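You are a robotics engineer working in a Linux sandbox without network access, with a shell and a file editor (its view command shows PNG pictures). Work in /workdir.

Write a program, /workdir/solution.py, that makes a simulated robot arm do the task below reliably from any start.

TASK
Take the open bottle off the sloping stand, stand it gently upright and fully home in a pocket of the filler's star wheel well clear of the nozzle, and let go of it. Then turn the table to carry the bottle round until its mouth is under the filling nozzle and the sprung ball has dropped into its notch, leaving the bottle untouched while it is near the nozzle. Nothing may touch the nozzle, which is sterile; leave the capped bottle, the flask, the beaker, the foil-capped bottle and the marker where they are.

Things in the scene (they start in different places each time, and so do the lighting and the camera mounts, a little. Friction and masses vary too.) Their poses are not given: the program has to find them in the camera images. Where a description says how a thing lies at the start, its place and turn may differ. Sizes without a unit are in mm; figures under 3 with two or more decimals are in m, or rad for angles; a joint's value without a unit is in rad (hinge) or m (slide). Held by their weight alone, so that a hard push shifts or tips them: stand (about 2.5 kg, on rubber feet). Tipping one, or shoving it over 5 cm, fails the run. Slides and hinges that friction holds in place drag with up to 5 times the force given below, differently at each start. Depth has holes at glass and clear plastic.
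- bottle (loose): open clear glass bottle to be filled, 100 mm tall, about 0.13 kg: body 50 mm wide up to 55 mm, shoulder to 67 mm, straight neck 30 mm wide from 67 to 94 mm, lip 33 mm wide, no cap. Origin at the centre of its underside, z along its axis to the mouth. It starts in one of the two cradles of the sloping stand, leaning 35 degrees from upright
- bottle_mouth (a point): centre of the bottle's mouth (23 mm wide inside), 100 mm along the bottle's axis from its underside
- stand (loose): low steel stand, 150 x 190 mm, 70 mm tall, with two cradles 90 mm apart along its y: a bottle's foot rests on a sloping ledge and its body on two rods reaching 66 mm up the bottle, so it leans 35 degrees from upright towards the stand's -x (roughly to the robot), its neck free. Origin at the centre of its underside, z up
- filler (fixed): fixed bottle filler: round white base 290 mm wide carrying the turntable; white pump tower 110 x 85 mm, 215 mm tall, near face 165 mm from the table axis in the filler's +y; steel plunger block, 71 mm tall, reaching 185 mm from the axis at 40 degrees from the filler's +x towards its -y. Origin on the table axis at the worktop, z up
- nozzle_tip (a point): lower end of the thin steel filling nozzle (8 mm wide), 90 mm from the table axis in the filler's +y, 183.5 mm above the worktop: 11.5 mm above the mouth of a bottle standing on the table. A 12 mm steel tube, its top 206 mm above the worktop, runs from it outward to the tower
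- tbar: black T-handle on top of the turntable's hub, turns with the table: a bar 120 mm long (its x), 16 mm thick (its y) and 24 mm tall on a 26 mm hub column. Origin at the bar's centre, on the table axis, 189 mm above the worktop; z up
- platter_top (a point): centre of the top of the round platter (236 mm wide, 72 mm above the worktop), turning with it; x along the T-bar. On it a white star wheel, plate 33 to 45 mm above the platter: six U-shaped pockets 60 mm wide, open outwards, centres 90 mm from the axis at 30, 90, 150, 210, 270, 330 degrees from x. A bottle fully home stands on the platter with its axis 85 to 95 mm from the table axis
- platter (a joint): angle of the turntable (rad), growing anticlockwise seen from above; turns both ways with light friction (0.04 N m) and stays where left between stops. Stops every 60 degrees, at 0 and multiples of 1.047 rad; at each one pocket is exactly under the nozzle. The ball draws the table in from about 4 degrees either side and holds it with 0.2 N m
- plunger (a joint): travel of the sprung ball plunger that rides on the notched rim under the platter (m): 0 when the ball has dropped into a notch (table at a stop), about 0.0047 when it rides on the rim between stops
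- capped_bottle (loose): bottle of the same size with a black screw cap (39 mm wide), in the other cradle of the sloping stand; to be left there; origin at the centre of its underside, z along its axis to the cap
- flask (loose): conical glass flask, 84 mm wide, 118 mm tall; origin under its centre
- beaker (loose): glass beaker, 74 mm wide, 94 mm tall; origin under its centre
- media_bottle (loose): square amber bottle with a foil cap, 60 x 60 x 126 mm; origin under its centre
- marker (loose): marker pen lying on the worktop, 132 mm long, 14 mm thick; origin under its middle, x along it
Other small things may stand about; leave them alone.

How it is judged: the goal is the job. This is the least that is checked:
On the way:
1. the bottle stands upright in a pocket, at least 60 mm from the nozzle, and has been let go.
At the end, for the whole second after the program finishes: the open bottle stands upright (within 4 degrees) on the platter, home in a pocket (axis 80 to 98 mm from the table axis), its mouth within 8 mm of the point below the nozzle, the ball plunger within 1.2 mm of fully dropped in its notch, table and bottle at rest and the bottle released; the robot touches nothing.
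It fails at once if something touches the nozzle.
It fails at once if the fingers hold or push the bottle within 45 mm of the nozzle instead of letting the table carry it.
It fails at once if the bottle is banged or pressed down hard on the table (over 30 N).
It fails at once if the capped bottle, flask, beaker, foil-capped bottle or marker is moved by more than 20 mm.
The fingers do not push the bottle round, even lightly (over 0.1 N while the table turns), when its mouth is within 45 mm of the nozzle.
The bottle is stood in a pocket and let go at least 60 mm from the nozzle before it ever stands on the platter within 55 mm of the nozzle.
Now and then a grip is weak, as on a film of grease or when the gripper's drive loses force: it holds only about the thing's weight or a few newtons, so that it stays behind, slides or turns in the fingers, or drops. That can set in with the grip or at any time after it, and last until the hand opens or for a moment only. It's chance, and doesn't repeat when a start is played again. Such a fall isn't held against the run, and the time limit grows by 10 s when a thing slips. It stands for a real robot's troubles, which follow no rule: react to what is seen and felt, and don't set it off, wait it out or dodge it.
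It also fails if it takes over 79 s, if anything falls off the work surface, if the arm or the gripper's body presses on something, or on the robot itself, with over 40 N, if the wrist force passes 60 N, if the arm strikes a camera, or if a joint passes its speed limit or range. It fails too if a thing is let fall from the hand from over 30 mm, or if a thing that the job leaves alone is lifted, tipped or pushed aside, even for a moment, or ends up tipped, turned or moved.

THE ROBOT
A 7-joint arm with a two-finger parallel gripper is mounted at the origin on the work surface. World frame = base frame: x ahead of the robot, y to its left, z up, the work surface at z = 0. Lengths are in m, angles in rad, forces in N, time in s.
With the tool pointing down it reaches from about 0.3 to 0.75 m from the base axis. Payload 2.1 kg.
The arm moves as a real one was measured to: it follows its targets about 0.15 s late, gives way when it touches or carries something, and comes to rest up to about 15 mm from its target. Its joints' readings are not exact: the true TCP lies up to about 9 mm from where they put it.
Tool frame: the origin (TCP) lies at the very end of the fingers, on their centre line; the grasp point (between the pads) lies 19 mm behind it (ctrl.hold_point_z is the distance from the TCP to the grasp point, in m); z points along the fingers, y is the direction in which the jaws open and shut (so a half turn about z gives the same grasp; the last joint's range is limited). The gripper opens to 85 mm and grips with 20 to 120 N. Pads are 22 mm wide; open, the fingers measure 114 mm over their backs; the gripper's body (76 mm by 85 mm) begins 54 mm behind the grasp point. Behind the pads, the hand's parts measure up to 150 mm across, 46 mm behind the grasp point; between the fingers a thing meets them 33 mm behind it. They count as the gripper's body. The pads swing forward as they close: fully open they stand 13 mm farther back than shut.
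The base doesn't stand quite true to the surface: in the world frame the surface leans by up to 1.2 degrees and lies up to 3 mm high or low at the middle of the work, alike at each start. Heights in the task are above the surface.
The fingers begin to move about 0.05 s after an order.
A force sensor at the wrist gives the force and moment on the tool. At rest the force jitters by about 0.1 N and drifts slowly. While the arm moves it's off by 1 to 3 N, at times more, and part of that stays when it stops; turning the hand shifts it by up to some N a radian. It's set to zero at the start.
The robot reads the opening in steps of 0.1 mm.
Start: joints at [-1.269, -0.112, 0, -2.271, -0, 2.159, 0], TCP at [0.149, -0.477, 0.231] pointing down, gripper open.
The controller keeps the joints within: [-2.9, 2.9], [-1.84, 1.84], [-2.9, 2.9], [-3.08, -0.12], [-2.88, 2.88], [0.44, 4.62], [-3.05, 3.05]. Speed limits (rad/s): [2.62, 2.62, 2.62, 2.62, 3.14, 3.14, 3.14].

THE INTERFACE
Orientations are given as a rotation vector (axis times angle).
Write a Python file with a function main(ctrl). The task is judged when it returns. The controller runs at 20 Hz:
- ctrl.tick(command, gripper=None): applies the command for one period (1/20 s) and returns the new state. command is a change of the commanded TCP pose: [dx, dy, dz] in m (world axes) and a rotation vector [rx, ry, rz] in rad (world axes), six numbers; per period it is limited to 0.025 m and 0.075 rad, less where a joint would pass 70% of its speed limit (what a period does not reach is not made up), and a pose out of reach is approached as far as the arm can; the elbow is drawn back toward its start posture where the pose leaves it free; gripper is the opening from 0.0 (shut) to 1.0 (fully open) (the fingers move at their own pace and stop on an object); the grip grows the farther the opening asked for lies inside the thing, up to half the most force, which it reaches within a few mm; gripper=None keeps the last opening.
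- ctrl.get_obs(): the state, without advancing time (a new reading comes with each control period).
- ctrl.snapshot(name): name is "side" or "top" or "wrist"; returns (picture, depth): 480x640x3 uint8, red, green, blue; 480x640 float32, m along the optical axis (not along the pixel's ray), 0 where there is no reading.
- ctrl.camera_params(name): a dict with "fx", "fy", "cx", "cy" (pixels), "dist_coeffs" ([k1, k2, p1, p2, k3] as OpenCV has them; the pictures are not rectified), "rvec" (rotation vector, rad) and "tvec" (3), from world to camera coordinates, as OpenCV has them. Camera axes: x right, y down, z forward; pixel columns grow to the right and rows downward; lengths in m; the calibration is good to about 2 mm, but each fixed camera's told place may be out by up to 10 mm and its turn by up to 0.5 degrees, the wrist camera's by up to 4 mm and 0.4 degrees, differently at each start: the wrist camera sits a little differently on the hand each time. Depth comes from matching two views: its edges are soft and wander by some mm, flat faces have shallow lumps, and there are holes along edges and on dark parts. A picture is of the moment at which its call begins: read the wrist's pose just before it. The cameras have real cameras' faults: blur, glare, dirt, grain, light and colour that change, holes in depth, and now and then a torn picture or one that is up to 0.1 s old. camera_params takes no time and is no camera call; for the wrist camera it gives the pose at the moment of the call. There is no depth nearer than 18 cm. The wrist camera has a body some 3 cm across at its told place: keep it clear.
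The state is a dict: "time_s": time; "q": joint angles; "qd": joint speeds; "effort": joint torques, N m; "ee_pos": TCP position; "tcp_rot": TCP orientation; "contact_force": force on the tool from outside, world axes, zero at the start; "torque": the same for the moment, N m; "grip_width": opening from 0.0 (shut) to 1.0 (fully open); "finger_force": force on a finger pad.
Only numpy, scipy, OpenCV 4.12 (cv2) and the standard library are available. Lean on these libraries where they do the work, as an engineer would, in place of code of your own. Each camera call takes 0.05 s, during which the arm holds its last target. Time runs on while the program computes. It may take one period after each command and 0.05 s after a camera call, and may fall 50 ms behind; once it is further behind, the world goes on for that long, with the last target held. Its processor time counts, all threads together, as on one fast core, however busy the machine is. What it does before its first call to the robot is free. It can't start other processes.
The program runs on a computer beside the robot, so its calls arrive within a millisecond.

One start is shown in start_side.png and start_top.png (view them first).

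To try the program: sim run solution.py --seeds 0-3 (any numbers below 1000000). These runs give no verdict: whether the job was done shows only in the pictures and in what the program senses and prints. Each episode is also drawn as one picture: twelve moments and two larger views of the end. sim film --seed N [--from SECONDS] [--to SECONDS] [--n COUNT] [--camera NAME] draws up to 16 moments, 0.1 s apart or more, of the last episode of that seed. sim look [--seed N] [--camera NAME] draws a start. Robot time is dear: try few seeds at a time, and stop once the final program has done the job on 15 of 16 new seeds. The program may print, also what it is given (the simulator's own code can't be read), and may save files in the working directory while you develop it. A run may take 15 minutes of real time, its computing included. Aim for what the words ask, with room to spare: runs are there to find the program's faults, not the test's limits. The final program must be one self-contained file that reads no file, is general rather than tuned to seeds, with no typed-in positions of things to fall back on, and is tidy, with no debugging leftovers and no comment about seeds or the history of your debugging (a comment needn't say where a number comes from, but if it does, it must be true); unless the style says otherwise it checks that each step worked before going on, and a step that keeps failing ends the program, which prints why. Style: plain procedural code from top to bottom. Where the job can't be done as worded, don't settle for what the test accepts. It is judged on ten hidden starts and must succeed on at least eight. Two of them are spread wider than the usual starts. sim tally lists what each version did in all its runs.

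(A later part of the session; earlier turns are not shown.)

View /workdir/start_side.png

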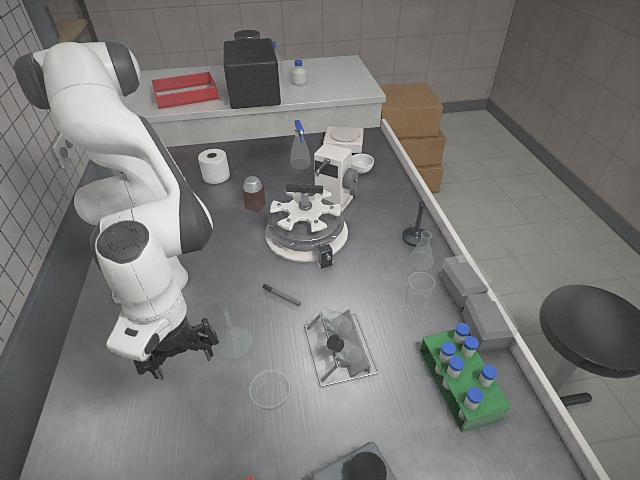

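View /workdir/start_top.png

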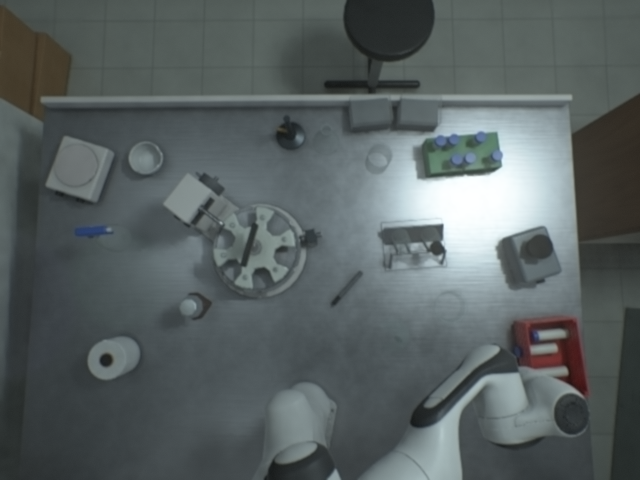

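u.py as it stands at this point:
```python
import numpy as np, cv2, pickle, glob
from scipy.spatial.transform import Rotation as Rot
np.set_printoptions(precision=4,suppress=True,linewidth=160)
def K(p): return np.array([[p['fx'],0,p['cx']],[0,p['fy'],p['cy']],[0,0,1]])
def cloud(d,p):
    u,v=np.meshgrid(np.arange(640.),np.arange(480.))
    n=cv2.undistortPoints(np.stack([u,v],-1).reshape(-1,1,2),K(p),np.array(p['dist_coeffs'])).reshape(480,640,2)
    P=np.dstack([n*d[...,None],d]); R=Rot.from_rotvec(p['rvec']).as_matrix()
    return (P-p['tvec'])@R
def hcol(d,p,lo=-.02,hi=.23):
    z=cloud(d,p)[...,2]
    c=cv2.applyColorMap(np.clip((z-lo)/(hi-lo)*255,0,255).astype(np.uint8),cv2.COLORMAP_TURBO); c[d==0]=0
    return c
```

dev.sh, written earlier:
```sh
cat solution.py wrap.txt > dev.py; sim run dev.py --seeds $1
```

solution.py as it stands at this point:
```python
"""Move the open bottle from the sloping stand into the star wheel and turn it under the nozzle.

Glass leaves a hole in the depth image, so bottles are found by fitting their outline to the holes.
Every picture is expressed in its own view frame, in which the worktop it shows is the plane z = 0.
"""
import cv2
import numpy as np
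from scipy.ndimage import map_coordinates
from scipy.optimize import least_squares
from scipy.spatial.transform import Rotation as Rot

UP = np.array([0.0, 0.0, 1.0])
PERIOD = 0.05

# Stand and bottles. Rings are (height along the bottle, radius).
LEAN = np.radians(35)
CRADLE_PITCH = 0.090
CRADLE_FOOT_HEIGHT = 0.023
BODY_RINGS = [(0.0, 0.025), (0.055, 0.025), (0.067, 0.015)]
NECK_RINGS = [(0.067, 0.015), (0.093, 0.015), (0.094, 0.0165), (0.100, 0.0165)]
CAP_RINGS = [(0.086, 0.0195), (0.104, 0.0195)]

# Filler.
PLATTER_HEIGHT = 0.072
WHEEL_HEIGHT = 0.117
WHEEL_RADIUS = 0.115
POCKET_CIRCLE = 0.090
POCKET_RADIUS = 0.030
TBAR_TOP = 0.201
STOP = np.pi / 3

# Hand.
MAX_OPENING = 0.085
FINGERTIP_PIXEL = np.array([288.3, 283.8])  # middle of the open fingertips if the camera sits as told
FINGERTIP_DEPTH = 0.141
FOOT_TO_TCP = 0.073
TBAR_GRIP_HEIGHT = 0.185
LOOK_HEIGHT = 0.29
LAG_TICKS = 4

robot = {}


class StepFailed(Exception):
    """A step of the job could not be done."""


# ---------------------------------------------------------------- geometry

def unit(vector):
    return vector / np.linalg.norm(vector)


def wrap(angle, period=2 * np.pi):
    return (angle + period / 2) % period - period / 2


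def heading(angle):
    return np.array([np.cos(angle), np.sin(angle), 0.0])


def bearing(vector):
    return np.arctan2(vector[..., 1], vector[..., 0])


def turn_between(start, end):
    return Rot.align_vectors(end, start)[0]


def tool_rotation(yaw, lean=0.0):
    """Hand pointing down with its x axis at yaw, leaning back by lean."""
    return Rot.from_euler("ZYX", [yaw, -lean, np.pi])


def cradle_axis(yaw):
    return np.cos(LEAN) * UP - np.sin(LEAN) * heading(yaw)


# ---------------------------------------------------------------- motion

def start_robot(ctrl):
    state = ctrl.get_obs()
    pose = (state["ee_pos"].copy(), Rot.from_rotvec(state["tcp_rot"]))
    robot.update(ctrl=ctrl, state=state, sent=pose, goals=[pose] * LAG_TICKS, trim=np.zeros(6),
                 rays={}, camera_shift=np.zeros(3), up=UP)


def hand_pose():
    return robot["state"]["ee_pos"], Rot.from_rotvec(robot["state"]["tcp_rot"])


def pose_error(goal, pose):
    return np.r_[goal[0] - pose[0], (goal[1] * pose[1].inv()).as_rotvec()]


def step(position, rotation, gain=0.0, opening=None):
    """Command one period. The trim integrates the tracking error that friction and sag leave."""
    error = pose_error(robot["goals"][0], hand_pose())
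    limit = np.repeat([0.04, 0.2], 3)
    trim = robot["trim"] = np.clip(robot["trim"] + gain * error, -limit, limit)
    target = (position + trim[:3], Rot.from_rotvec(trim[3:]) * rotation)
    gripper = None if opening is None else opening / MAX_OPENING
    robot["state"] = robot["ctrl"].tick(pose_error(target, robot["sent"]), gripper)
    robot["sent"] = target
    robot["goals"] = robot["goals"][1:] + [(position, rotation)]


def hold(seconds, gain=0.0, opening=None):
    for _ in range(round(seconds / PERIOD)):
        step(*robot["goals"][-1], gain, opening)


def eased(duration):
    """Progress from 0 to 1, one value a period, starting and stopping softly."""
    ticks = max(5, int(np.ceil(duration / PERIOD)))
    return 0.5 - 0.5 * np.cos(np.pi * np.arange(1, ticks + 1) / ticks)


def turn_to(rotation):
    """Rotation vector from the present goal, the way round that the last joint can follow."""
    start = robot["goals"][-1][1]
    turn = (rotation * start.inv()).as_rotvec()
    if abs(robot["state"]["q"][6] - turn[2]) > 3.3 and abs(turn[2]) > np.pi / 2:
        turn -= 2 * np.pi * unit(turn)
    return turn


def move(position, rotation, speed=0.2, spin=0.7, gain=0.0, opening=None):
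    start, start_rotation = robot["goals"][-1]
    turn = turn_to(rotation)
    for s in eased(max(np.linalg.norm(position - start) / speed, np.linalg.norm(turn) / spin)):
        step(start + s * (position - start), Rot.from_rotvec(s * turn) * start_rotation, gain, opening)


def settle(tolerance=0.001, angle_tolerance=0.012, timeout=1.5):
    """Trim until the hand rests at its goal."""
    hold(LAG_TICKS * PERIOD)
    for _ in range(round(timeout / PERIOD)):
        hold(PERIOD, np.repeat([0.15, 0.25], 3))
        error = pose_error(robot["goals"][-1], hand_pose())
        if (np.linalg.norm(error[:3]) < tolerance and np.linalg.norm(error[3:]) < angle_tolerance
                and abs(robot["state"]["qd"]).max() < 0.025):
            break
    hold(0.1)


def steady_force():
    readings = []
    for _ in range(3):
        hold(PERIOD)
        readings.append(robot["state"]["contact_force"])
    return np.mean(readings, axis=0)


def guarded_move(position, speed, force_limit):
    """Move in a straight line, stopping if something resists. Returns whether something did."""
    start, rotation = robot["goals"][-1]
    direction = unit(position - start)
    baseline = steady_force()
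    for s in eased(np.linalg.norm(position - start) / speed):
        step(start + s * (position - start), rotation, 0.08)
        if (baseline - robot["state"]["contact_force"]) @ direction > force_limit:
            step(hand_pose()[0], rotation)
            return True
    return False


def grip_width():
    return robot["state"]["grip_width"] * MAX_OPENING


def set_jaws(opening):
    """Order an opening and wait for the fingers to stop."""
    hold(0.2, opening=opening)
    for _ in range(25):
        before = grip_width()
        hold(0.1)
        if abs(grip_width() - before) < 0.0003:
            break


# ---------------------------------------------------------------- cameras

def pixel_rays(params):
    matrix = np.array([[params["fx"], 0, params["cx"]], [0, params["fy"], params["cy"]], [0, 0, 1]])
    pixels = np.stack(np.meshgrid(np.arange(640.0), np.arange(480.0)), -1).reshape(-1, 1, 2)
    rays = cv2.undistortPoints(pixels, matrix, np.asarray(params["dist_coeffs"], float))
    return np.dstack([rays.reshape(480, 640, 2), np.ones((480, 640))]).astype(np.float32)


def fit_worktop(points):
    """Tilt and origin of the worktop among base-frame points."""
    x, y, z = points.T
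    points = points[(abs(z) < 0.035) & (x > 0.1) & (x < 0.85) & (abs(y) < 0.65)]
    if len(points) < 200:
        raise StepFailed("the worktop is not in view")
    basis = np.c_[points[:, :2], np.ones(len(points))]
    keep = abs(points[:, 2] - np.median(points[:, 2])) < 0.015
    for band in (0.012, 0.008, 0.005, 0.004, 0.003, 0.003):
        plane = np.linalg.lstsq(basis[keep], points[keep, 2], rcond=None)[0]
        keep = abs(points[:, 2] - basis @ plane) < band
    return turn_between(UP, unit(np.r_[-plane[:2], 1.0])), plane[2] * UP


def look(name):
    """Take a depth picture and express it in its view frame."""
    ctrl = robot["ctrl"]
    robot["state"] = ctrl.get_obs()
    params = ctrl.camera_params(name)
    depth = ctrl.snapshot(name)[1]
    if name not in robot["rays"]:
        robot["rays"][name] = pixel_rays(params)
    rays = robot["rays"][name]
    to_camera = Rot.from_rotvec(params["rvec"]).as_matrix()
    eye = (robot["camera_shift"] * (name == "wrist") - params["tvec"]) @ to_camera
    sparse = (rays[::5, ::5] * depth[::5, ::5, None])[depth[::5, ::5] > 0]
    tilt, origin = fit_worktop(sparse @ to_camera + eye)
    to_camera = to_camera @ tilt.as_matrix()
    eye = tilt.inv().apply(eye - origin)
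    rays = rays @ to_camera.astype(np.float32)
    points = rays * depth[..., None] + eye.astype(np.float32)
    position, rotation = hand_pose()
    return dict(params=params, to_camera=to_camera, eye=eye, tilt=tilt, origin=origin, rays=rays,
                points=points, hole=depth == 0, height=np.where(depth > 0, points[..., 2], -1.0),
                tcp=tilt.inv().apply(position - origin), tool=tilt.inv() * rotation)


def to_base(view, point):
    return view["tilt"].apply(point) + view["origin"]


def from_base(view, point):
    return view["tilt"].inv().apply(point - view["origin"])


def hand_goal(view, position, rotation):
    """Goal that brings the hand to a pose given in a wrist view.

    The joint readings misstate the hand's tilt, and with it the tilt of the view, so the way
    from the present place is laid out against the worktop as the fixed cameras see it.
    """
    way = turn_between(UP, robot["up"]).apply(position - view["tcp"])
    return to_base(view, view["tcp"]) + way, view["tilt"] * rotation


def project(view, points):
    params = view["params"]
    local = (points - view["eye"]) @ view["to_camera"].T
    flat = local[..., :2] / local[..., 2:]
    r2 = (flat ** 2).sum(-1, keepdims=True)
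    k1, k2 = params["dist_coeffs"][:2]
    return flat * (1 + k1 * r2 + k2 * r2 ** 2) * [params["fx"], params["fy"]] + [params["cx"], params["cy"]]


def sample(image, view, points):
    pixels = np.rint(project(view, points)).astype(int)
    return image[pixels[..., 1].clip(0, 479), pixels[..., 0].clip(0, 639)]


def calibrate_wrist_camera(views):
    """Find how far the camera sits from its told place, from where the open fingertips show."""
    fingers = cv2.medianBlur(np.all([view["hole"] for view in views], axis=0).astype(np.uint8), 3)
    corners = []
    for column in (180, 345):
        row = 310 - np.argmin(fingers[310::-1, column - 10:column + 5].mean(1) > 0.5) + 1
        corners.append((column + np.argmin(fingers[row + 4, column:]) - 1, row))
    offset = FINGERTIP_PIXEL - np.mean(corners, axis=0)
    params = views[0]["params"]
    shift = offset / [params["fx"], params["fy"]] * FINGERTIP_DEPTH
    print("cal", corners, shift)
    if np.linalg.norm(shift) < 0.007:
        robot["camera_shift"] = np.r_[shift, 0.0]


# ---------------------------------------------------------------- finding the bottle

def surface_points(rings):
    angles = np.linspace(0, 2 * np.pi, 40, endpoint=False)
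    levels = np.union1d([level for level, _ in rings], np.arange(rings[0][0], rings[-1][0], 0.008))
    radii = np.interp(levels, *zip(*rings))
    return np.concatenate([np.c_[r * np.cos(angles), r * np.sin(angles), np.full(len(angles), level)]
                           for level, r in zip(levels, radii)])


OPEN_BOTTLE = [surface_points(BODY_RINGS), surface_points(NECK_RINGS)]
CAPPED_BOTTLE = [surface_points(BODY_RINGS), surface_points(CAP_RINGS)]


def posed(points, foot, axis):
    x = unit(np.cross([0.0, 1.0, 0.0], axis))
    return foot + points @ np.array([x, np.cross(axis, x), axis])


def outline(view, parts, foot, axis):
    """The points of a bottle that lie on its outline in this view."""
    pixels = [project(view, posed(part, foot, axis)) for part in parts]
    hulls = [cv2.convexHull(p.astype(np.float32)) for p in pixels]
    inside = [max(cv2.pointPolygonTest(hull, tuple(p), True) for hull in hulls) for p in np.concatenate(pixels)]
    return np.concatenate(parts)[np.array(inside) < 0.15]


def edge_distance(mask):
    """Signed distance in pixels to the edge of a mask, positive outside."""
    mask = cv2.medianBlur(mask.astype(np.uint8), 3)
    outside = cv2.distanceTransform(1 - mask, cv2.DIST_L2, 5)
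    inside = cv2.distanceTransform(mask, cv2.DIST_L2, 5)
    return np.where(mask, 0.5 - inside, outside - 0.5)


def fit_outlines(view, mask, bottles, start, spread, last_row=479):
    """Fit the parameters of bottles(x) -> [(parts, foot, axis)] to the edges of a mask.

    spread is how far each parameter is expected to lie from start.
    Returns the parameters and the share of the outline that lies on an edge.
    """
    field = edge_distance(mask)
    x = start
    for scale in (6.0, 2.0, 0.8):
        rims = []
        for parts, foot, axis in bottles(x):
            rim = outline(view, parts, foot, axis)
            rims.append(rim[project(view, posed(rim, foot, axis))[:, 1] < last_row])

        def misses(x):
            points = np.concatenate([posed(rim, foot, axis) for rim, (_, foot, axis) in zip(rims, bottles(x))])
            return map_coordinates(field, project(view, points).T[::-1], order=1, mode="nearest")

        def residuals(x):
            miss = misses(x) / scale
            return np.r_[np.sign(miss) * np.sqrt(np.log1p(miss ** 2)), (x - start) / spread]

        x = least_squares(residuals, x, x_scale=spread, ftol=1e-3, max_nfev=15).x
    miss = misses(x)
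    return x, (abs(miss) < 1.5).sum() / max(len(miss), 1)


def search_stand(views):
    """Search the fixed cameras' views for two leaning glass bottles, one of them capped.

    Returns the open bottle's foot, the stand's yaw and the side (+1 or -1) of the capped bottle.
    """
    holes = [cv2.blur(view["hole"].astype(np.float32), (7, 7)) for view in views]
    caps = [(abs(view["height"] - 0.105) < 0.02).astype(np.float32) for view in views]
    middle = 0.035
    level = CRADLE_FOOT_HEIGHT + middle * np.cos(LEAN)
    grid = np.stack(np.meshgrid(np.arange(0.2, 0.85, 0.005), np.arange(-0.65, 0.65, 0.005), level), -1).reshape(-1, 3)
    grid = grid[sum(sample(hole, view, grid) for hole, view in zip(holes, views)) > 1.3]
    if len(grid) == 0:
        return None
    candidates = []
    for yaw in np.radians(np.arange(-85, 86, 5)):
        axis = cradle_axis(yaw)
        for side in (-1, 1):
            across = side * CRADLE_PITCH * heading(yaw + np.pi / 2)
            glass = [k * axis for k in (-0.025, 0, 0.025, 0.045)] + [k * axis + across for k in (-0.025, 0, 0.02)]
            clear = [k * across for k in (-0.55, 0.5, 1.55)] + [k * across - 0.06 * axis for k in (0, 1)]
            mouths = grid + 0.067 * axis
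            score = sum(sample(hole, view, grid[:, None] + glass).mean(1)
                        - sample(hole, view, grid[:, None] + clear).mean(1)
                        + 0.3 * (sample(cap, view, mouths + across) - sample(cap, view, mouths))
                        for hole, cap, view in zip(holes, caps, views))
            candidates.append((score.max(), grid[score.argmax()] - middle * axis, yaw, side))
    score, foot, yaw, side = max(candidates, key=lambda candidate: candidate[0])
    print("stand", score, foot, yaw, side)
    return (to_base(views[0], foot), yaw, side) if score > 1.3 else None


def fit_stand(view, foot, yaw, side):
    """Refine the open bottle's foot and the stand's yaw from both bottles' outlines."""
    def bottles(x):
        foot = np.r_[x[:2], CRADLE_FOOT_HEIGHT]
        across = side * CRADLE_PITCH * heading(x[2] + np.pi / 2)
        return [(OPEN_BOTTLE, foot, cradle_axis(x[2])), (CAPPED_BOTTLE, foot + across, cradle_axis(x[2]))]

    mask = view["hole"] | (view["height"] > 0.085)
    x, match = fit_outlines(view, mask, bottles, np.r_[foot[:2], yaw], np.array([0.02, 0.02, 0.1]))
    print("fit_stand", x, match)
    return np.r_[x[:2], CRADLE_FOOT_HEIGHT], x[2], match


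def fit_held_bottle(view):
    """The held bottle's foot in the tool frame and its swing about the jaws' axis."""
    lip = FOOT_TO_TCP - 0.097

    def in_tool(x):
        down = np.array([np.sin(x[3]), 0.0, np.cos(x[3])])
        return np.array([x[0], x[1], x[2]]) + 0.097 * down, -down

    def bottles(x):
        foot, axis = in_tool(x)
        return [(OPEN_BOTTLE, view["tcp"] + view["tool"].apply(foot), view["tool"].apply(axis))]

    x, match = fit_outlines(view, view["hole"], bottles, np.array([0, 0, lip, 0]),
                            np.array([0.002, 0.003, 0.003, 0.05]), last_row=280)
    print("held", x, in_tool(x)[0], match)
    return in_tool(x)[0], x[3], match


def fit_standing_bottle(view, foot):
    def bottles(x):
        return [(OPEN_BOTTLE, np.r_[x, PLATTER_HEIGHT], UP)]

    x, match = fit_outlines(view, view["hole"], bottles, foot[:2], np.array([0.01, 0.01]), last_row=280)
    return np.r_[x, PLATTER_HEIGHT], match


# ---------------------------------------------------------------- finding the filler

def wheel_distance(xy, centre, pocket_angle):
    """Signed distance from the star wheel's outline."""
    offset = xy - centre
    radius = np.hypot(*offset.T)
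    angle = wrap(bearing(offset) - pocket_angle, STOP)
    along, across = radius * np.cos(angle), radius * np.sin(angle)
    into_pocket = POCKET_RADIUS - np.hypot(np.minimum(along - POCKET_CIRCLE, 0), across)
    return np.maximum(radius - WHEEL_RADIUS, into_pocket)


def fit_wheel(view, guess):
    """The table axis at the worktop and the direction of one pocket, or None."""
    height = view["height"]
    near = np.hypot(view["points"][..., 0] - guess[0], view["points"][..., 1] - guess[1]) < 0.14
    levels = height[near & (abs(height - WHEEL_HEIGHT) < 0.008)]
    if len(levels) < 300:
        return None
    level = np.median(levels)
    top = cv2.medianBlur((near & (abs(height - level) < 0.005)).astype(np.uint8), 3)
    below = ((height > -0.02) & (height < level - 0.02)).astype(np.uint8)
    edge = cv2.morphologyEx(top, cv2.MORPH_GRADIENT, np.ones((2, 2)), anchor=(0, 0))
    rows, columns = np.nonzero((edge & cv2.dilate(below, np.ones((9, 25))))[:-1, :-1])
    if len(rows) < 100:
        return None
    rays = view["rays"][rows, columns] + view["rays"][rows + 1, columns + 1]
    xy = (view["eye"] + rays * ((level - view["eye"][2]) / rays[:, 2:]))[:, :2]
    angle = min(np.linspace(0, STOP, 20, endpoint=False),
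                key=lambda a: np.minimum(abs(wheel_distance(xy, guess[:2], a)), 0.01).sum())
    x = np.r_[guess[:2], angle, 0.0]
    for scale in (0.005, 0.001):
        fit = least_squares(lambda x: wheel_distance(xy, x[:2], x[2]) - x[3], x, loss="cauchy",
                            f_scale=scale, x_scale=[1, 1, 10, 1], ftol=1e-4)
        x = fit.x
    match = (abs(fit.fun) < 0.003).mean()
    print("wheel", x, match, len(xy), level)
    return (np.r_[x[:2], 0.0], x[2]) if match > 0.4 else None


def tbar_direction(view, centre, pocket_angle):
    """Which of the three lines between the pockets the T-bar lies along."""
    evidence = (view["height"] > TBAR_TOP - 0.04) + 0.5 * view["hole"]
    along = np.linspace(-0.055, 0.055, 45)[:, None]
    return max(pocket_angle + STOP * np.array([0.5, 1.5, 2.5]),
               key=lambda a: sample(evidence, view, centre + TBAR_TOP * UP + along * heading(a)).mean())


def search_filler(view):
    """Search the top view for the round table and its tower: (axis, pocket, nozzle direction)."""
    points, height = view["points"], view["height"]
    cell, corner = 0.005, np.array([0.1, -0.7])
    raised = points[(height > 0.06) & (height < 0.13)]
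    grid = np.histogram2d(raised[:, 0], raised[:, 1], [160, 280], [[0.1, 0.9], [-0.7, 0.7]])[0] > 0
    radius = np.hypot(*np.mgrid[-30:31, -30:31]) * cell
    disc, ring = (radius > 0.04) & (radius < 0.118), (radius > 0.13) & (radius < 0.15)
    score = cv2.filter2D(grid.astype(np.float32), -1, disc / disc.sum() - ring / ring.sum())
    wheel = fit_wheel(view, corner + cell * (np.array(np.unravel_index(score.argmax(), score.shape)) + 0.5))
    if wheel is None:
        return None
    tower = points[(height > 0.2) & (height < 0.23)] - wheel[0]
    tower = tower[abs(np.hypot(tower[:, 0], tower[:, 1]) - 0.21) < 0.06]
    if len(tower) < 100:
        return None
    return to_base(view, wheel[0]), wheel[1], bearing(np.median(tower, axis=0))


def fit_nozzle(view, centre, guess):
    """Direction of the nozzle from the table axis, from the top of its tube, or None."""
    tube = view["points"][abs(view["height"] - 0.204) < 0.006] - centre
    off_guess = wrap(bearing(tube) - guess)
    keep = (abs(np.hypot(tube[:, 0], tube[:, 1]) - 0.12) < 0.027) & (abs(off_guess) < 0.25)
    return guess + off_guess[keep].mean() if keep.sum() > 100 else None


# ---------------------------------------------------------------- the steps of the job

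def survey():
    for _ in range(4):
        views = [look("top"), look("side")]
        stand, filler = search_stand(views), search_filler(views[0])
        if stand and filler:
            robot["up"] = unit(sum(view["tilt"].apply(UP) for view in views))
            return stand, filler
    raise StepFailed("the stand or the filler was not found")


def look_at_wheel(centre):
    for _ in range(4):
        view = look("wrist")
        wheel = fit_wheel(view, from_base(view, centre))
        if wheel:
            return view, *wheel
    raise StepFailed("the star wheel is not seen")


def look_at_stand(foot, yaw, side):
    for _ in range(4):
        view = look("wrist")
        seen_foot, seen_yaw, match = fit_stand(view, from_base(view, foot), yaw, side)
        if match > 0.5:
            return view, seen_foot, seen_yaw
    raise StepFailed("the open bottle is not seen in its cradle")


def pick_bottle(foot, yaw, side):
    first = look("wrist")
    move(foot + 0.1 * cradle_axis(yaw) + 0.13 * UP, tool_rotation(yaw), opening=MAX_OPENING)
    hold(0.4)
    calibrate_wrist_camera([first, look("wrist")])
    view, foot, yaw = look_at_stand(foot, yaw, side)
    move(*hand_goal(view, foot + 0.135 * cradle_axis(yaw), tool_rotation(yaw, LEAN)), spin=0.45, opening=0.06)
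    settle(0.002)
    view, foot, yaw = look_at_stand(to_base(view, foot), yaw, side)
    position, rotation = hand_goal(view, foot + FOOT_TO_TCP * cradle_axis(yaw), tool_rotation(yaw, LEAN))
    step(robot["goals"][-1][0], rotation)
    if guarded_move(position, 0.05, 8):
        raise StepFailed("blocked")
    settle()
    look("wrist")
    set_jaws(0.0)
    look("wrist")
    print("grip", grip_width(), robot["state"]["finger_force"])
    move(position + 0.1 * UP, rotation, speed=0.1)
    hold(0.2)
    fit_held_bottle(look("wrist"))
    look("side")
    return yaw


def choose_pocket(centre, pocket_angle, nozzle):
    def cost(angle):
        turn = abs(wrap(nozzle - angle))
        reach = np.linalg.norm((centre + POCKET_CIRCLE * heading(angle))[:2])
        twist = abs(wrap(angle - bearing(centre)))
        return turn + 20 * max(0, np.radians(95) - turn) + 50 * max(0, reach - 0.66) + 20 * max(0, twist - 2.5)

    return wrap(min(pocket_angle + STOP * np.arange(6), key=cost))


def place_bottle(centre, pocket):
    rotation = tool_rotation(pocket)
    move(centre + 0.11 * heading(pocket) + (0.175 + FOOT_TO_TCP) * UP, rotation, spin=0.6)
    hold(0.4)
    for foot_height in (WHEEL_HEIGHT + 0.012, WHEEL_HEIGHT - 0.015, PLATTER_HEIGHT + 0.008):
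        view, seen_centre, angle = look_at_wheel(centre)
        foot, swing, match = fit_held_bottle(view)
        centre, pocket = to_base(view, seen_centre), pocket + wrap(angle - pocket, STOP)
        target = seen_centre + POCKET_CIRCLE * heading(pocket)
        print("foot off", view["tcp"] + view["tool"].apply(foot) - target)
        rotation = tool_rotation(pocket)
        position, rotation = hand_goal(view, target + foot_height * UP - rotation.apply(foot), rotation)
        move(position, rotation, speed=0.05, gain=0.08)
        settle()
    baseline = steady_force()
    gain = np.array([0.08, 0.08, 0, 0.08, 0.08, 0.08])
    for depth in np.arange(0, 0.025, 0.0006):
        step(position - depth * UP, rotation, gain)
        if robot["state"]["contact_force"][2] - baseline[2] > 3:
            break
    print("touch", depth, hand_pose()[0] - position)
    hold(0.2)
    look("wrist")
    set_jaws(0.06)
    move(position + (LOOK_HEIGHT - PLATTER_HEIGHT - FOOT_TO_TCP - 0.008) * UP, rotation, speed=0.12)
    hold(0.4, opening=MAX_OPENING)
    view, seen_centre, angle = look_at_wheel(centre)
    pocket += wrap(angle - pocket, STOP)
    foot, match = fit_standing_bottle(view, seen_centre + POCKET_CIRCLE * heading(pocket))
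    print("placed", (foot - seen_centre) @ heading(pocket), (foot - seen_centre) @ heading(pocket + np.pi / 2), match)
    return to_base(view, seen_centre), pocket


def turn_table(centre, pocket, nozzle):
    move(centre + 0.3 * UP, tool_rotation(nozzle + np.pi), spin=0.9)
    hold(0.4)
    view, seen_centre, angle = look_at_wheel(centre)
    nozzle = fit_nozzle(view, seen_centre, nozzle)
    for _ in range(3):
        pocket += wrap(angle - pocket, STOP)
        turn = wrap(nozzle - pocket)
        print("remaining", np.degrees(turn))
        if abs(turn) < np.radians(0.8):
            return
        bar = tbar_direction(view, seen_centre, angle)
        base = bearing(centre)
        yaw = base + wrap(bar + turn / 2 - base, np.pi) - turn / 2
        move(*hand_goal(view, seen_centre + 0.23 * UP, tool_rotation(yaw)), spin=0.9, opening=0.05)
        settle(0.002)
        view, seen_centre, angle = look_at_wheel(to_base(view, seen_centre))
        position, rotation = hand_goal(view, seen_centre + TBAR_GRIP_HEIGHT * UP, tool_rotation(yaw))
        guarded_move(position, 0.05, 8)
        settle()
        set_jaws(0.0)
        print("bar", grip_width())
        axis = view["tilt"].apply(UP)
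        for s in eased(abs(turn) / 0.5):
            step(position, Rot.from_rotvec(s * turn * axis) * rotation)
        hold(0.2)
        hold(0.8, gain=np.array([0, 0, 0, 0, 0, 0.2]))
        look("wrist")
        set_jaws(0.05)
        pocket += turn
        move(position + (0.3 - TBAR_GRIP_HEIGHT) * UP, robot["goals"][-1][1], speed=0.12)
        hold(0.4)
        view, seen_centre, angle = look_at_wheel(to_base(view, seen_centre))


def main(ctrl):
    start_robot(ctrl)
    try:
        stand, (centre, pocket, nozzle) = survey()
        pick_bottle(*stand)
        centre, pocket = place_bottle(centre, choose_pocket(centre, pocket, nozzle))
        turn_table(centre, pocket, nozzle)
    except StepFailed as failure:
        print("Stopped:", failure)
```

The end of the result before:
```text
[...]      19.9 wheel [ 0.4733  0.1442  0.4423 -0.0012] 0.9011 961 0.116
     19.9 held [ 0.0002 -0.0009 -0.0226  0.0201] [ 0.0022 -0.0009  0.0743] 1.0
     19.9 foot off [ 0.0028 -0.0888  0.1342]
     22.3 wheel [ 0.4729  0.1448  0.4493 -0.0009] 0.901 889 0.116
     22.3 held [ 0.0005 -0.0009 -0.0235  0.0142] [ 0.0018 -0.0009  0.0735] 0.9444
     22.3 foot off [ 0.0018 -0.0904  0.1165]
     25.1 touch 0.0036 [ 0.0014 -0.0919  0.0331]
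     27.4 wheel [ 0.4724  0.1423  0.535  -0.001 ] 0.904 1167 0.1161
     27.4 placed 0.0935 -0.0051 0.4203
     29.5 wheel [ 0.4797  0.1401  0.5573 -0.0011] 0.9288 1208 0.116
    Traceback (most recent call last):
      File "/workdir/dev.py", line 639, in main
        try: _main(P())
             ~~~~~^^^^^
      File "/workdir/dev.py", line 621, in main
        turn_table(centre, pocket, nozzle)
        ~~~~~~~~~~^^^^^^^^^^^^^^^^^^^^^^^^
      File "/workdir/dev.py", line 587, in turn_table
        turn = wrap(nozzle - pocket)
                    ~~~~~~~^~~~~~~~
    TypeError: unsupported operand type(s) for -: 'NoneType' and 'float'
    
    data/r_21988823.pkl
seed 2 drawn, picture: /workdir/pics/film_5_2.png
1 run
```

```bash
cd /workdir; cat > lg.py <<'E'
from u import *
import sys
np.set_printoptions(precision=3,suppress=True,linewidth=220)
SN,LOG=pickle.load(open(sys.argv[1],'rb'));a,b,k=float(sys.argv[2]),float(sys.argv[3]),int(sys.argv[4])
for p,r,o,tr,g in [l for l in LOG if a<=l[2]['time_s']<=b][::k]:
    f=lambda x,n=1:' '.join('%6.*f'%(n,v) for v in x)
    print('%.2f'%o['time_s'],f(p,3),'|e',f(1000*(o['ee_pos']-p)),f(np.degrees((Rot.from_rotvec(o['tcp_rot'])*Rot.from_rotvec(r).inv()).as_rotvec())),'|F',f(o['contact_force']),'%.2f'%o['torque'][2],'|g %.1f %.0f'%(o['grip_width']*85,o['finger_force']),'|q' if len(sys.argv)>5 else '|t',f(o['q'],2) if len(sys.argv)>5 else f(1000*tr[:3]))
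E
python3 lg.py data/r_21988823.pkl 2 19 5 q
```

View /workdir/pics/film_5_2.png

```text
2.02  0.485 -0.432  0.234 |e    0.3    2.4   -1.7   -0.5   -1.9   -2.3 |F    0.5    1.3   -0.1 0.00 |g 85.0 0 |q  -0.92   0.31   0.21  -1.74  -0.05   2.07  -0.31
2.27  0.485 -0.432  0.234 |e    3.0    0.0   -2.0   -0.3   -1.7   -1.2 |F   -0.1    0.6    0.2 -0.02 |g 85.0 0 |q  -0.91   0.32   0.20  -1.72  -0.05   2.06  -0.32
2.62  0.485 -0.432  0.233 |e    3.1   -0.6   -0.8   -0.3   -1.0   -1.0 |F   -0.0    0.9    0.1 -0.01 |g 72.9 0 |q  -0.89   0.32   0.18  -1.72  -0.05   2.06  -0.33
2.88  0.479 -0.433  0.220 |e    4.2   -3.5    5.9    1.2    3.2   -1.0 |F    0.2    0.8    0.6 -0.00 |g 60.0 0 |q  -0.89   0.32   0.17  -1.73  -0.05   2.08  -0.35
3.12  0.470 -0.433  0.196 |e   10.4   -5.8    2.7    2.6    5.4   -0.8 |F    0.6    0.4    0.2 -0.01 |g 60.0 0 |q  -0.90   0.28   0.15  -1.89   0.03   2.29  -0.43
3.38  0.459 -0.434  0.170 |e    7.8   -4.4    2.1    3.2    5.3   -0.7 |F   -0.6    0.3    1.2 -0.01 |g 60.0 0 |q  -0.94   0.22   0.16  -2.11   0.22   2.58  -0.64
3.62  0.451 -0.434  0.148 |e    4.4    0.5   -0.5    3.0    3.6   -0.5 |F   -0.5   -0.1   -0.4 -0.00 |g 60.0 0 |q  -1.03   0.20   0.25  -2.27   0.61   2.83  -1.03
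3.88  0.447 -0.434  0.137 |e   -1.6    3.0   -0.2    1.8    1.4   -0.1 |F   -1.1    1.4    0.5 -0.00 |g 60.0 0 |q  -1.14   0.21   0.39  -2.31   1.02   2.92  -1.44
4.12  0.447 -0.434  0.137 |e   -3.0    3.8   -2.6    1.3    0.2    0.3 |F   -0.4    0.7    0.5 -0.00 |g 60.0 0 |q  -1.16   0.22   0.41  -2.31   1.13   2.93  -1.56
4.38  0.447 -0.434  0.137 |e   -1.8    2.3   -0.5    0.5   -0.2    0.1 |F   -0.6    0.9    0.4 -0.01 |g 60.0 0 |q  -1.16   0.22   0.42  -2.31   1.16   2.94  -1.59
4.62  0.447 -0.434  0.137 |e    0.1    1.3    1.5   -0.5   -0.2    0.0 |F   -0.3    0.8    0.5 -0.01 |g 60.0 0 |q  -1.15   0.22   0.42  -2.31   1.18   2.96  -1.61
4.88  0.447 -0.434  0.137 |e    0.6    0.2    1.6   -0.6   -0.2   -0.0 |F    0.0    0.8    0.4 0.00 |g 60.0 0 |q  -1.14   0.22   0.41  -2.30   1.18   2.96  -1.61
5.12  0.447 -0.434  0.137 |e   -0.9   -3.2    0.1   -0.9    0.2    0.1 |F   -0.3    0.6    0.2 -0.01 |g 60.0 0 |q  -1.13   0.22   0.39  -2.30   1.17   2.96  -1.61
5.38  0.447 -0.434  0.137 |e   -0.8   -3.7   -0.6   -0.8    0.4   -0.1 |F   -0.5    1.2    0.4 -0.02 |g 60.0 0 |q  -1.11   0.22   0.37  -2.30   1.16   2.96  -1.59
5.62  0.447 -0.434  0.137 |e   -0.2   -2.1   -1.5   -0.0    0.2   -0.1 |F   -0.4    0.9    0.4 -0.01 |g 60.0 0 |q  -1.10   0.22   0.36  -2.30   1.16   2.95  -1.59
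5.92  0.447 -0.434  0.137 |e    0.5   -1.4   -1.9    0.5   -0.2    0.3 |F   -0.8    0.5    0.6 -0.00 |g 60.0 0 |q  -1.09   0.22   0.35  -2.30   1.16   2.94  -1.58
6.17  0.449 -0.435  0.134 |e   -0.4    0.2    1.0    0.6   -0.2    0.2 |F   -0.4    1.0    0.5 -0.01 |g 60.0 0 |q  -1.08   0.22   0.34  -2.30   1.16   2.94  -1.57
6.42  0.457 -0.436  0.122 |e   -5.0    5.1    8.1    1.0   -0.1    0.6 |F   -0.5    0.8    0.5 -0.01 |g 60.0 0 |q  -1.07   0.23   0.34  -2.29   1.16   2.94  -1.57
6.67  0.467 -0.438  0.107 |e   -6.1    7.8    8.7    2.1   -0.1    0.3 |F   -0.6    0.7   -0.0 0.00 |g 60.0 0 |q  -1.06   0.29   0.34  -2.26   1.17   2.95  -1.57
6.92  0.477 -0.440  0.093 |e   -4.3    4.5    4.7    1.7   -0.1   -0.1 |F    0.0    0.8    1.0 -0.01 |g 60.0 0 |q  -1.05   0.36   0.35  -2.21   1.22   3.00  -1.62
7.17  0.482 -0.440  0.086 |e   -0.0    1.0   -0.2    0.9   -0.1   -0.2 |F    0.1    1.0    0.1 -0.01 |g 60.0 0 |q  -1.05   0.41   0.37  -2.17   1.25   3.03  -1.67
7.42  0.482 -0.440  0.086 |e    2.4   -1.4   -1.9    0.4   -0.1   -0.2 |F   -0.6    0.8    0.4 0.00 |g 60.0 0 |q  -1.05   0.42   0.37  -2.16   1.26   3.05  -1.68
7.67  0.482 -0.440  0.086 |e    2.5   -1.7   -1.4    0.0   -0.0   -0.2 |F   -0.4    0.8    0.4 -0.01 |g 60.0 0 |q  -1.05   0.42   0.37  -2.16   1.27   3.05  -1.69
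7.92  0.482 -0.440  0.086 |e    2.4   -1.8   -1.2   -0.2    0.0   -0.0 |F   -0.5    0.9    0.3 -0.00 |g 60.0 0 |q  -1.05   0.42   0.38  -2.16   1.27   3.06  -1.70
8.18  0.482 -0.440  0.086 |e    1.4   -2.9   -1.2   -0.2    0.0   -0.1 |F   -0.4    0.8    0.4 -0.01 |g 60.0 0 |q  -1.05   0.42   0.38  -2.16   1.27   3.06  -1.70
8.43  0.482 -0.440  0.086 |e    1.3   -3.0   -1.2   -0.2    0.0   -0.1 |F   -0.3    0.9    0.5 -0.00 |g 60.0 0 |q  -1.05   0.42   0.38  -2.16   1.27   3.06  -1.70
8.68  0.482 -0.440  0.086 |e    1.1   -2.7   -1.3   -0.2    0.0   -0.1 |F   -0.1    1.0    0.4 -0.01 |g 60.0 0 |q  -1.05   0.42   0.38  -2.16   1.27   3.06  -1.70
8.93  0.482 -0.440  0.086 |e   -0.1   -1.8   -0.4   -0.3    0.1   -0.1 |F   -0.3    0.9    0.2 -0.01 |g 60.0 0 |q  -1.05   0.42   0.38  -2.16   1.27   3.06  -1.70
9.22  0.482 -0.440  0.086 |e   -0.9   -1.2    0.4   -0.4    0.2   -0.1 |F    0.0    0.7   -0.1 -0.00 |g 39.4 0 |q  -1.05   0.41   0.38  -2.17   1.27   3.06  -1.70
9.53  0.482 -0.440  0.086 |e   -1.4   -1.3    0.7   -0.4    0.2   -0.1 |F    0.3   -0.3   -0.0 -0.13 |g 28.1 59 |q  -1.05   0.41   0.38  -2.17   1.27   3.06  -1.70
9.78  0.482 -0.440  0.101 |e   -0.8   -2.3  -11.1   -0.7    0.1    0.1 |F   -0.6    0.8   -1.9 0.00 |g 28.1 59 |q  -1.05   0.41   0.38  -2.17   1.27   3.06  -1.70
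10.03  0.482 -0.440  0.136 |e    3.4   -8.7  -17.2   -1.5   -0.4    0.3 |F   -0.7    1.6   -0.6 -0.03 |g 28.1 59 |q  -1.04   0.35   0.35  -2.18   1.16   3.02  -1.58
10.28  0.482 -0.440  0.172 |e    4.9   -7.6   -9.2   -1.6   -0.8    0.4 |F   -0.2    0.4   -0.5 -0.00 |g 28.1 59 |q  -1.00   0.24   0.29  -2.22   1.02   2.96  -1.42
10.53  0.482 -0.440  0.186 |e    1.7   -4.0    2.4   -1.4   -0.7    0.5 |F   -0.3    1.1   -0.2 -0.02 |g 28.1 59 |q  -0.97   0.17   0.25  -2.24   0.93   2.91  -1.31
10.88  0.482 -0.440  0.186 |e   -1.3   -1.4    2.0   -1.1   -0.3    0.6 |F   -0.5    0.7   -0.8 0.01 |g 28.1 59 |q  -0.96   0.16   0.24  -2.25   0.91   2.90  -1.30
11.12  0.481 -0.436  0.187 |e   -0.1   -4.1    0.9   -1.1   -0.2    1.5 |F   -0.5    0.7   -0.4 -0.02 |g 28.1 59 |q  -0.96   0.16   0.23  -2.25   0.91   2.90  -1.29
11.38  0.480 -0.426  0.188 |e    2.3   -4.4   -2.1   -0.5    0.2    3.2 |F   -0.4   -0.2   -1.0 -0.02 |g 28.1 59 |q  -0.94   0.15   0.23  -2.27   0.91   2.90  -1.25
11.62  0.478 -0.410  0.189 |e    3.3   -4.7   -2.3   -0.2    0.5    4.6 |F    0.2    0.6   -1.1 -0.01 |g 28.1 59 |q  -0.92   0.12   0.23  -2.31   0.91   2.92  -1.16
11.88  0.475 -0.388  0.192 |e    4.4   -6.1   -3.0   -0.4    0.7    5.4 |F    0.2    0.2   -0.6 -0.00 |g 28.1 59 |q  -0.87   0.08   0.23  -2.37   0.91   2.99  -1.03
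12.12  0.471 -0.362  0.194 |e    5.5   -8.4   -3.2   -0.6    1.0    6.0 |F    0.3    0.4   -1.6 0.00 |g 28.1 59 |q  -0.81   0.03   0.23  -2.45   0.84   3.06  -0.79
12.38  0.467 -0.330  0.197 |e    8.2  -12.7   -1.3   -1.1    1.3    6.9 |F   -0.1    0.1   -0.8 -0.07 |g 28.1 59 |q  -0.81  -0.02   0.26  -2.55   0.54   3.13  -0.32
12.62  0.463 -0.295  0.201 |e   11.8  -12.6   -1.0   -0.9    1.0    8.5 |F   -0.5   -1.0   -0.3 -0.03 |g 28.1 59 |q  -1.05  -0.10   0.52  -2.64   0.21   3.14   0.21
12.88  0.458 -0.256  0.205 |e   16.0  -10.3   -0.1   -1.1   -0.2    9.8 |F   -0.6    1.6   -0.0 0.00 |g 28.1 59 |q  -1.20  -0.22   0.76  -2.70   0.15   3.12   0.57
13.12  0.452 -0.215  0.209 |e   14.9  -10.7   -2.4   -0.9    0.6   10.9 |F    0.1    0.5    0.1 0.01 |g 28.1 59 |q  -1.22  -0.36   0.89  -2.73   0.16   3.01   0.88
13.38  0.446 -0.172  0.214 |e   10.6  -14.1   -3.6   -1.2    1.5   11.0 |F    0.6   -0.3   -1.4 0.01 |g 28.1 59 |q  -1.18  -0.50   0.97  -2.73   0.21   2.84   1.18
13.62  0.441 -0.127  0.218 |e    5.7  -15.9   -2.9   -1.9    1.8   10.9 |F   -0.8   -1.5    0.1 -0.00 |g 28.1 59 |q  -1.12  -0.62   1.01  -2.71   0.25   2.66   1.48
13.88  0.435 -0.082  0.223 |e    3.8  -17.9   -0.2   -2.4    1.9   10.7 |F   -0.8   -0.4   -1.4 0.01 |g 28.1 59 |q  -1.06  -0.69   1.04  -2.66   0.27   2.48   1.77
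14.12  0.429 -0.038  0.227 |e    2.6  -19.3    0.8   -2.6    1.8   10.6 |F   -0.1   -0.3   -0.7 0.01 |g 28.1 59 |q  -1.01  -0.72   1.06  -2.60   0.29   2.31   2.05
14.38  0.423  0.005  0.232 |e    1.8  -20.3    1.7   -2.8    1.6   10.3 |F    0.0   -1.0   -1.5 0.02 |g 28.1 59 |q  -0.97  -0.72   1.07  -2.54   0.31   2.18   2.32
14.62  0.418  0.046  0.236 |e    0.5  -21.5    3.4   -3.3    1.2    9.9 |F   -1.6   -0.0   -0.4 0.01 |g 28.1 59 |q  -0.93  -0.72   1.08  -2.48   0.33   2.08   2.58
14.88  0.413  0.084  0.240 |e    0.2  -20.6    3.0   -3.2    0.9    9.4 |F   -1.4   -0.4   -1.2 0.02 |g 28.1 59 |q  -0.89  -0.70   1.08  -2.44   0.37   2.00   2.82
15.12  0.408  0.119  0.243 |e   -0.8  -12.2    0.3   -0.7    1.3    9.0 |F   -1.5    0.4   -0.4 0.02 |g 28.1 59 |q  -0.89  -0.71   1.10  -2.39   0.48   1.93   2.99
15.38  0.404  0.149  0.246 |e   -3.9   -2.8    6.2    2.7    2.2    8.4 |F   -2.0    0.5   -0.4 0.02 |g 28.1 59 |q  -0.98  -0.86   1.14  -2.34   0.70   1.76   3.04
15.62  0.401  0.175  0.249 |e   -9.7    3.6   10.6    4.4    2.9    8.1 |F   -1.5    0.1   -0.6 0.02 |g 28.1 59 |q  -1.11  -1.14   1.15  -2.29   0.95   1.50   3.04
15.88  0.398  0.195  0.251 |e  -11.6    4.8   24.6    8.7    3.1    6.2 |F   -2.1    0.4   -0.5 0.01 |g 28.1 59 |q  -1.30  -1.47   1.04  -2.25   1.20   1.12   3.04
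16.12  0.396  0.210  0.253 |e   -6.2  -23.0   16.8    2.5    2.9    5.9 |F   -1.7    0.5   -2.4 0.02 |g 28.1 59 |q  -1.45  -1.74   0.96  -2.23   1.30   0.93   3.04
16.38  0.395  0.219  0.253 |e   -5.2  -47.7   15.9   -1.4    2.4    5.9 |F   -1.6   -0.1   -1.0 0.03 |g 28.1 59 |q  -1.49  -1.82   0.92  -2.24   1.30   0.89   3.04
16.62  0.395  0.222  0.254 |e   -6.7  -55.0   22.8   -0.5    1.9    5.6 |F   -2.0    0.0   -0.9 0.03 |g 28.1 59 |q  -1.51  -1.82   0.90  -2.25   1.30   0.88   3.04
16.88  0.395  0.222  0.254 |e   -7.2  -54.9   22.7   -0.4    2.0    5.6 |F   -1.9    0.1   -1.0 0.02 |g 28.1 59 |q  -1.51  -1.82   0.90  -2.25   1.30   0.87   3.04
17.18  0.395  0.222  0.253 |e   -7.4  -54.4   23.7   -0.4    2.0    5.5 |F   -1.8    0.1   -1.2 0.02 |g 28.1 59 |q  -1.51  -1.82   0.90  -2.25   1.30   0.87   3.04
17.43  0.397  0.216  0.242 |e  -10.8  -53.3   31.7    0.3    1.9    4.6 |F   -2.2    0.5   -0.8 0.02 |g 28.1 59 |q  -1.51  -1.82   0.91  -2.26   1.30   0.87   3.04
17.68  0.401  0.208  0.226 |e  -12.4  -54.3   29.2    1.6    3.0    3.0 |F   -2.2    0.2   -0.9 0.02 |g 28.1 59 |q  -1.51  -1.82   0.95  -2.29   1.32   0.89   3.04
17.93  0.404  0.202  0.212 |e   -8.2  -64.0   18.1    1.4    2.9    1.6 |F   -3.0   -0.5   -1.1 0.04 |g 28.1 59 |q  -1.49  -1.82   1.03  -2.33   1.34   0.95   3.04
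18.18  0.405  0.200  0.208 |e   -5.9  -69.8    9.7    0.7    1.7    1.6 |F   -1.2   -0.4   -1.3 0.02 |g 28.1 59 |q  -1.46  -1.82   1.07  -2.36   1.36   1.01   3.04
18.43  0.405  0.200  0.208 |e   -4.8  -71.7    9.0    0.6    1.0    1.6 |F   -1.9    0.8   -0.6 0.02 |g 28.1 59 |q  -1.45  -1.82   1.07  -2.37   1.36   1.02   3.04
18.68  0.405  0.200  0.208 |e   -2.3  -83.6    6.5    0.2    0.0    0.5 |F   -1.6   -0.4   -0.8 0.02 |g 28.1 59 |q  -1.45  -1.82   1.08  -2.39   1.36   1.05   3.04
18.93  0.405  0.200  0.208 |e   -1.4  -89.0    4.3    0.1   -0.3   -0.0 |F   -1.7    0.3   -1.3 0.03 |g 28.1 59 |q  -1.45  -1.82   1.09  -2.40   1.36   1.07   3.04
```

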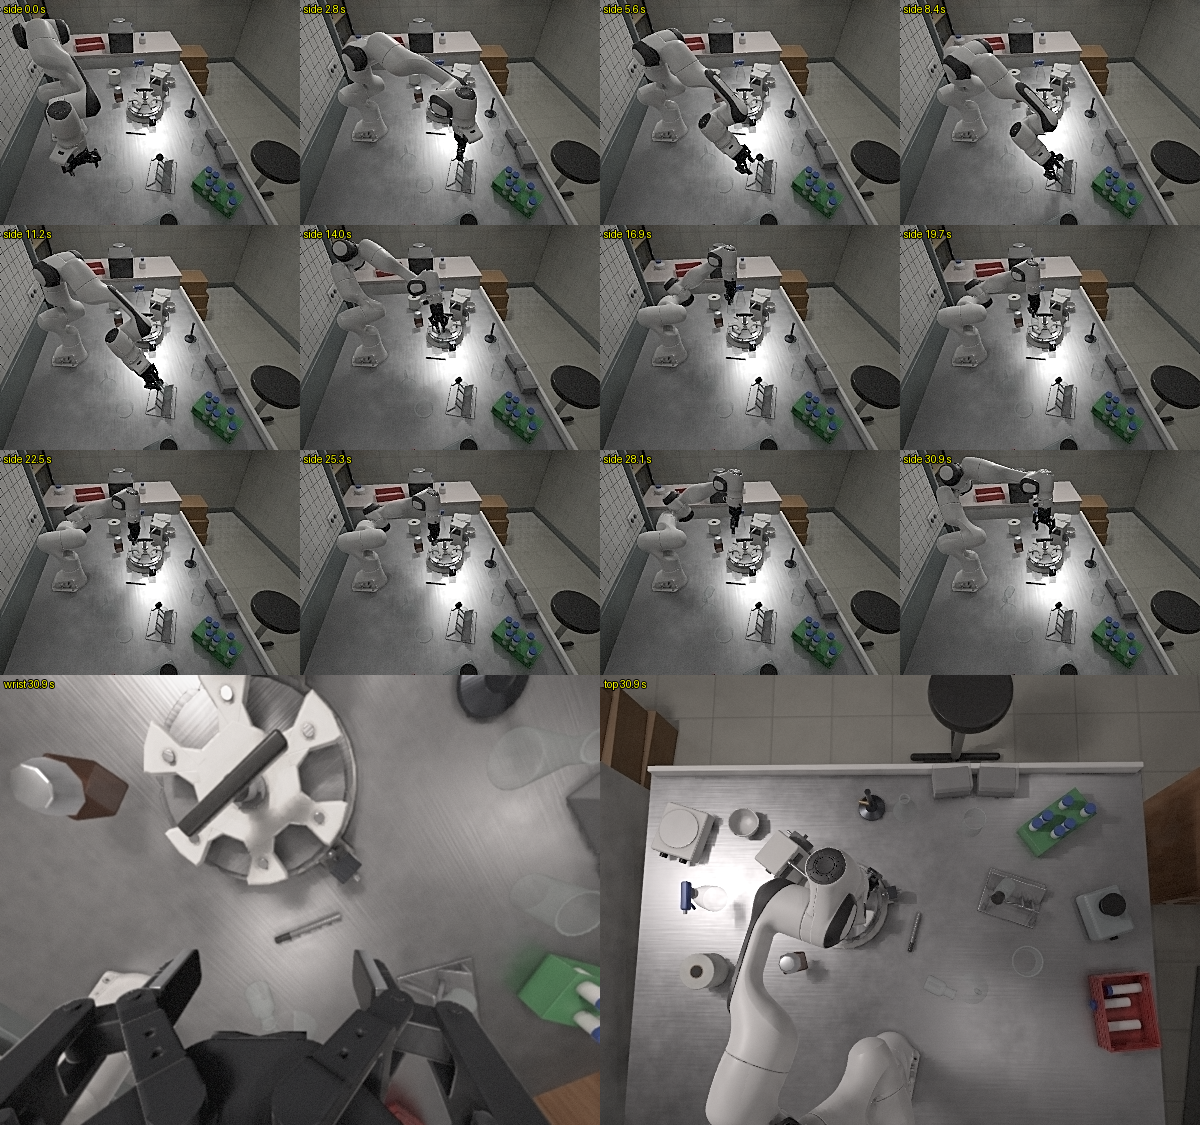

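```bash
cd /workdir; python3 - <<'E'
s=open('solution.py').read()
a=s.index('def turn_to');b=s.index('def settle')
s=s[:a]+'''def hand_angles(position, rotation):
    """Yaw, pitch and roll of the hand, the yaw counted so that the last joint can follow it."""
    yaw, pitch, roll = (rotation * Rot.from_euler("x", np.pi)).as_euler("ZYX")
    return np.array([bearing(position) + wrap(yaw - bearing(position)), pitch, roll + np.pi])


def move(position, rotation, speed=0.2, spin=0.7, gain=0.0, opening=None):
    start, start_angles = robot["goals"][-1][0], hand_angles(*robot["goals"][-1])
    turn = hand_angles(position, rotation) - start_angles
    for s in eased(max(np.linalg.norm(position - start) / speed, np.linalg.norm(turn) / spin)):
        step(start + s * (position - start), Rot.from_euler("ZYX", start_angles + s * turn), gain, opening)


'''+s[b:]
s=s.replace("turn = abs(wrap(nozzle - angle))","turn = (nozzle - angle) % (2 * np.pi)")
s=s.replace('''    look("side")
    return yaw''','''    look("side")
    move(position + 0.16 * UP + 0.04 * heading(yaw), tool_rotation(yaw), spin=0.45)
    return yaw''')
open('solution.py','w').write(s)
E
bash dev.sh 2
```

```text
seed 2: ran (43.91 s, 0.21 s of it while the program computed)
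  peaks (forces smoothed over 0.04 s; joint_speed as a share of its limit): {'wrist_N': 5.72, 'joint_speed': 0.61}
  printed:
      0.1 stand 2.4187 [ 0.5389 -0.4519  0.023 ] -0.3491 1
      0.1 wheel [ 0.4834  0.157   0.4152 -0.0067] 0.5689 508 0.1166
      2.5 cal [(np.int64(201), np.int64(287)), (np.int64(377), np.int64(288))] [-0.0004 -0.0018]
      2.5 fit_stand [ 0.5202 -0.4613 -0.2929] 0.8896
      5.8 fit_stand [ 0.5214 -0.4554 -0.2931] 0.6267
      9.5 grip 0.0282 59.1345
     10.8 held [-0.0007 -0.0008 -0.0227  0.0204] [ 0.0012 -0.0008  0.0743] 0.973
     15.2 wheel [ 0.4871  0.145   0.4605 -0.0015] 0.8847 1258 0.116
     15.2 held [-0.0003 -0.0008 -0.0232  0.0188] [ 0.0015 -0.0008  0.0738] 0.9535
     15.2 foot off [-0.0134 -0.0106  0.1765]
     18.0 wheel [ 0.4872  0.1476  0.4643 -0.0017] 0.8457 1290 0.116
     18.0 held [-0.0009 -0.0011 -0.0243  0.0217] [ 0.0012 -0.0011  0.0727] 0.7568
     18.0 foot off [-0.0006 -0.0009  0.1307]
     20.5 wheel [ 0.4868  0.1498  0.4749 -0.0014] 0.8713 917 0.116
     20.5 held [-0.0024 -0.0027 -0.0252 -0.006 ] [-0.003  -0.0027  0.0718] 0.8605
     20.5 foot off [0.0021 0.0028 0.1028]
     24.1 touch 0.0132 [ 0.0002 -0.0006 -0.0077]
     26.5 wheel [ 0.4889  0.1446  0.4629 -0.0014] 0.9086 1379 0.116
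     26.5 placed 0.0941 -0.0006 0.7342
     27.7 wheel [ 0.4919  0.1464  0.4567 -0.0014] 0.8751 1025 0.116
     27.7 remaining 146.2058
     31.0 wheel [ 0.4902  0.1514  0.461  -0.0011] 0.9279 1040 0.116
     34.5 bar 0.0143
     42.6 wheel [ 0.4904  0.1475  0.9156 -0.0015] 0.8737 1077 0.116
     42.6 remaining -0.0883
    data/r_22001237.pkl
seed 2 drawn, picture: /workdir/pics/film_6_2.png
1 run
```

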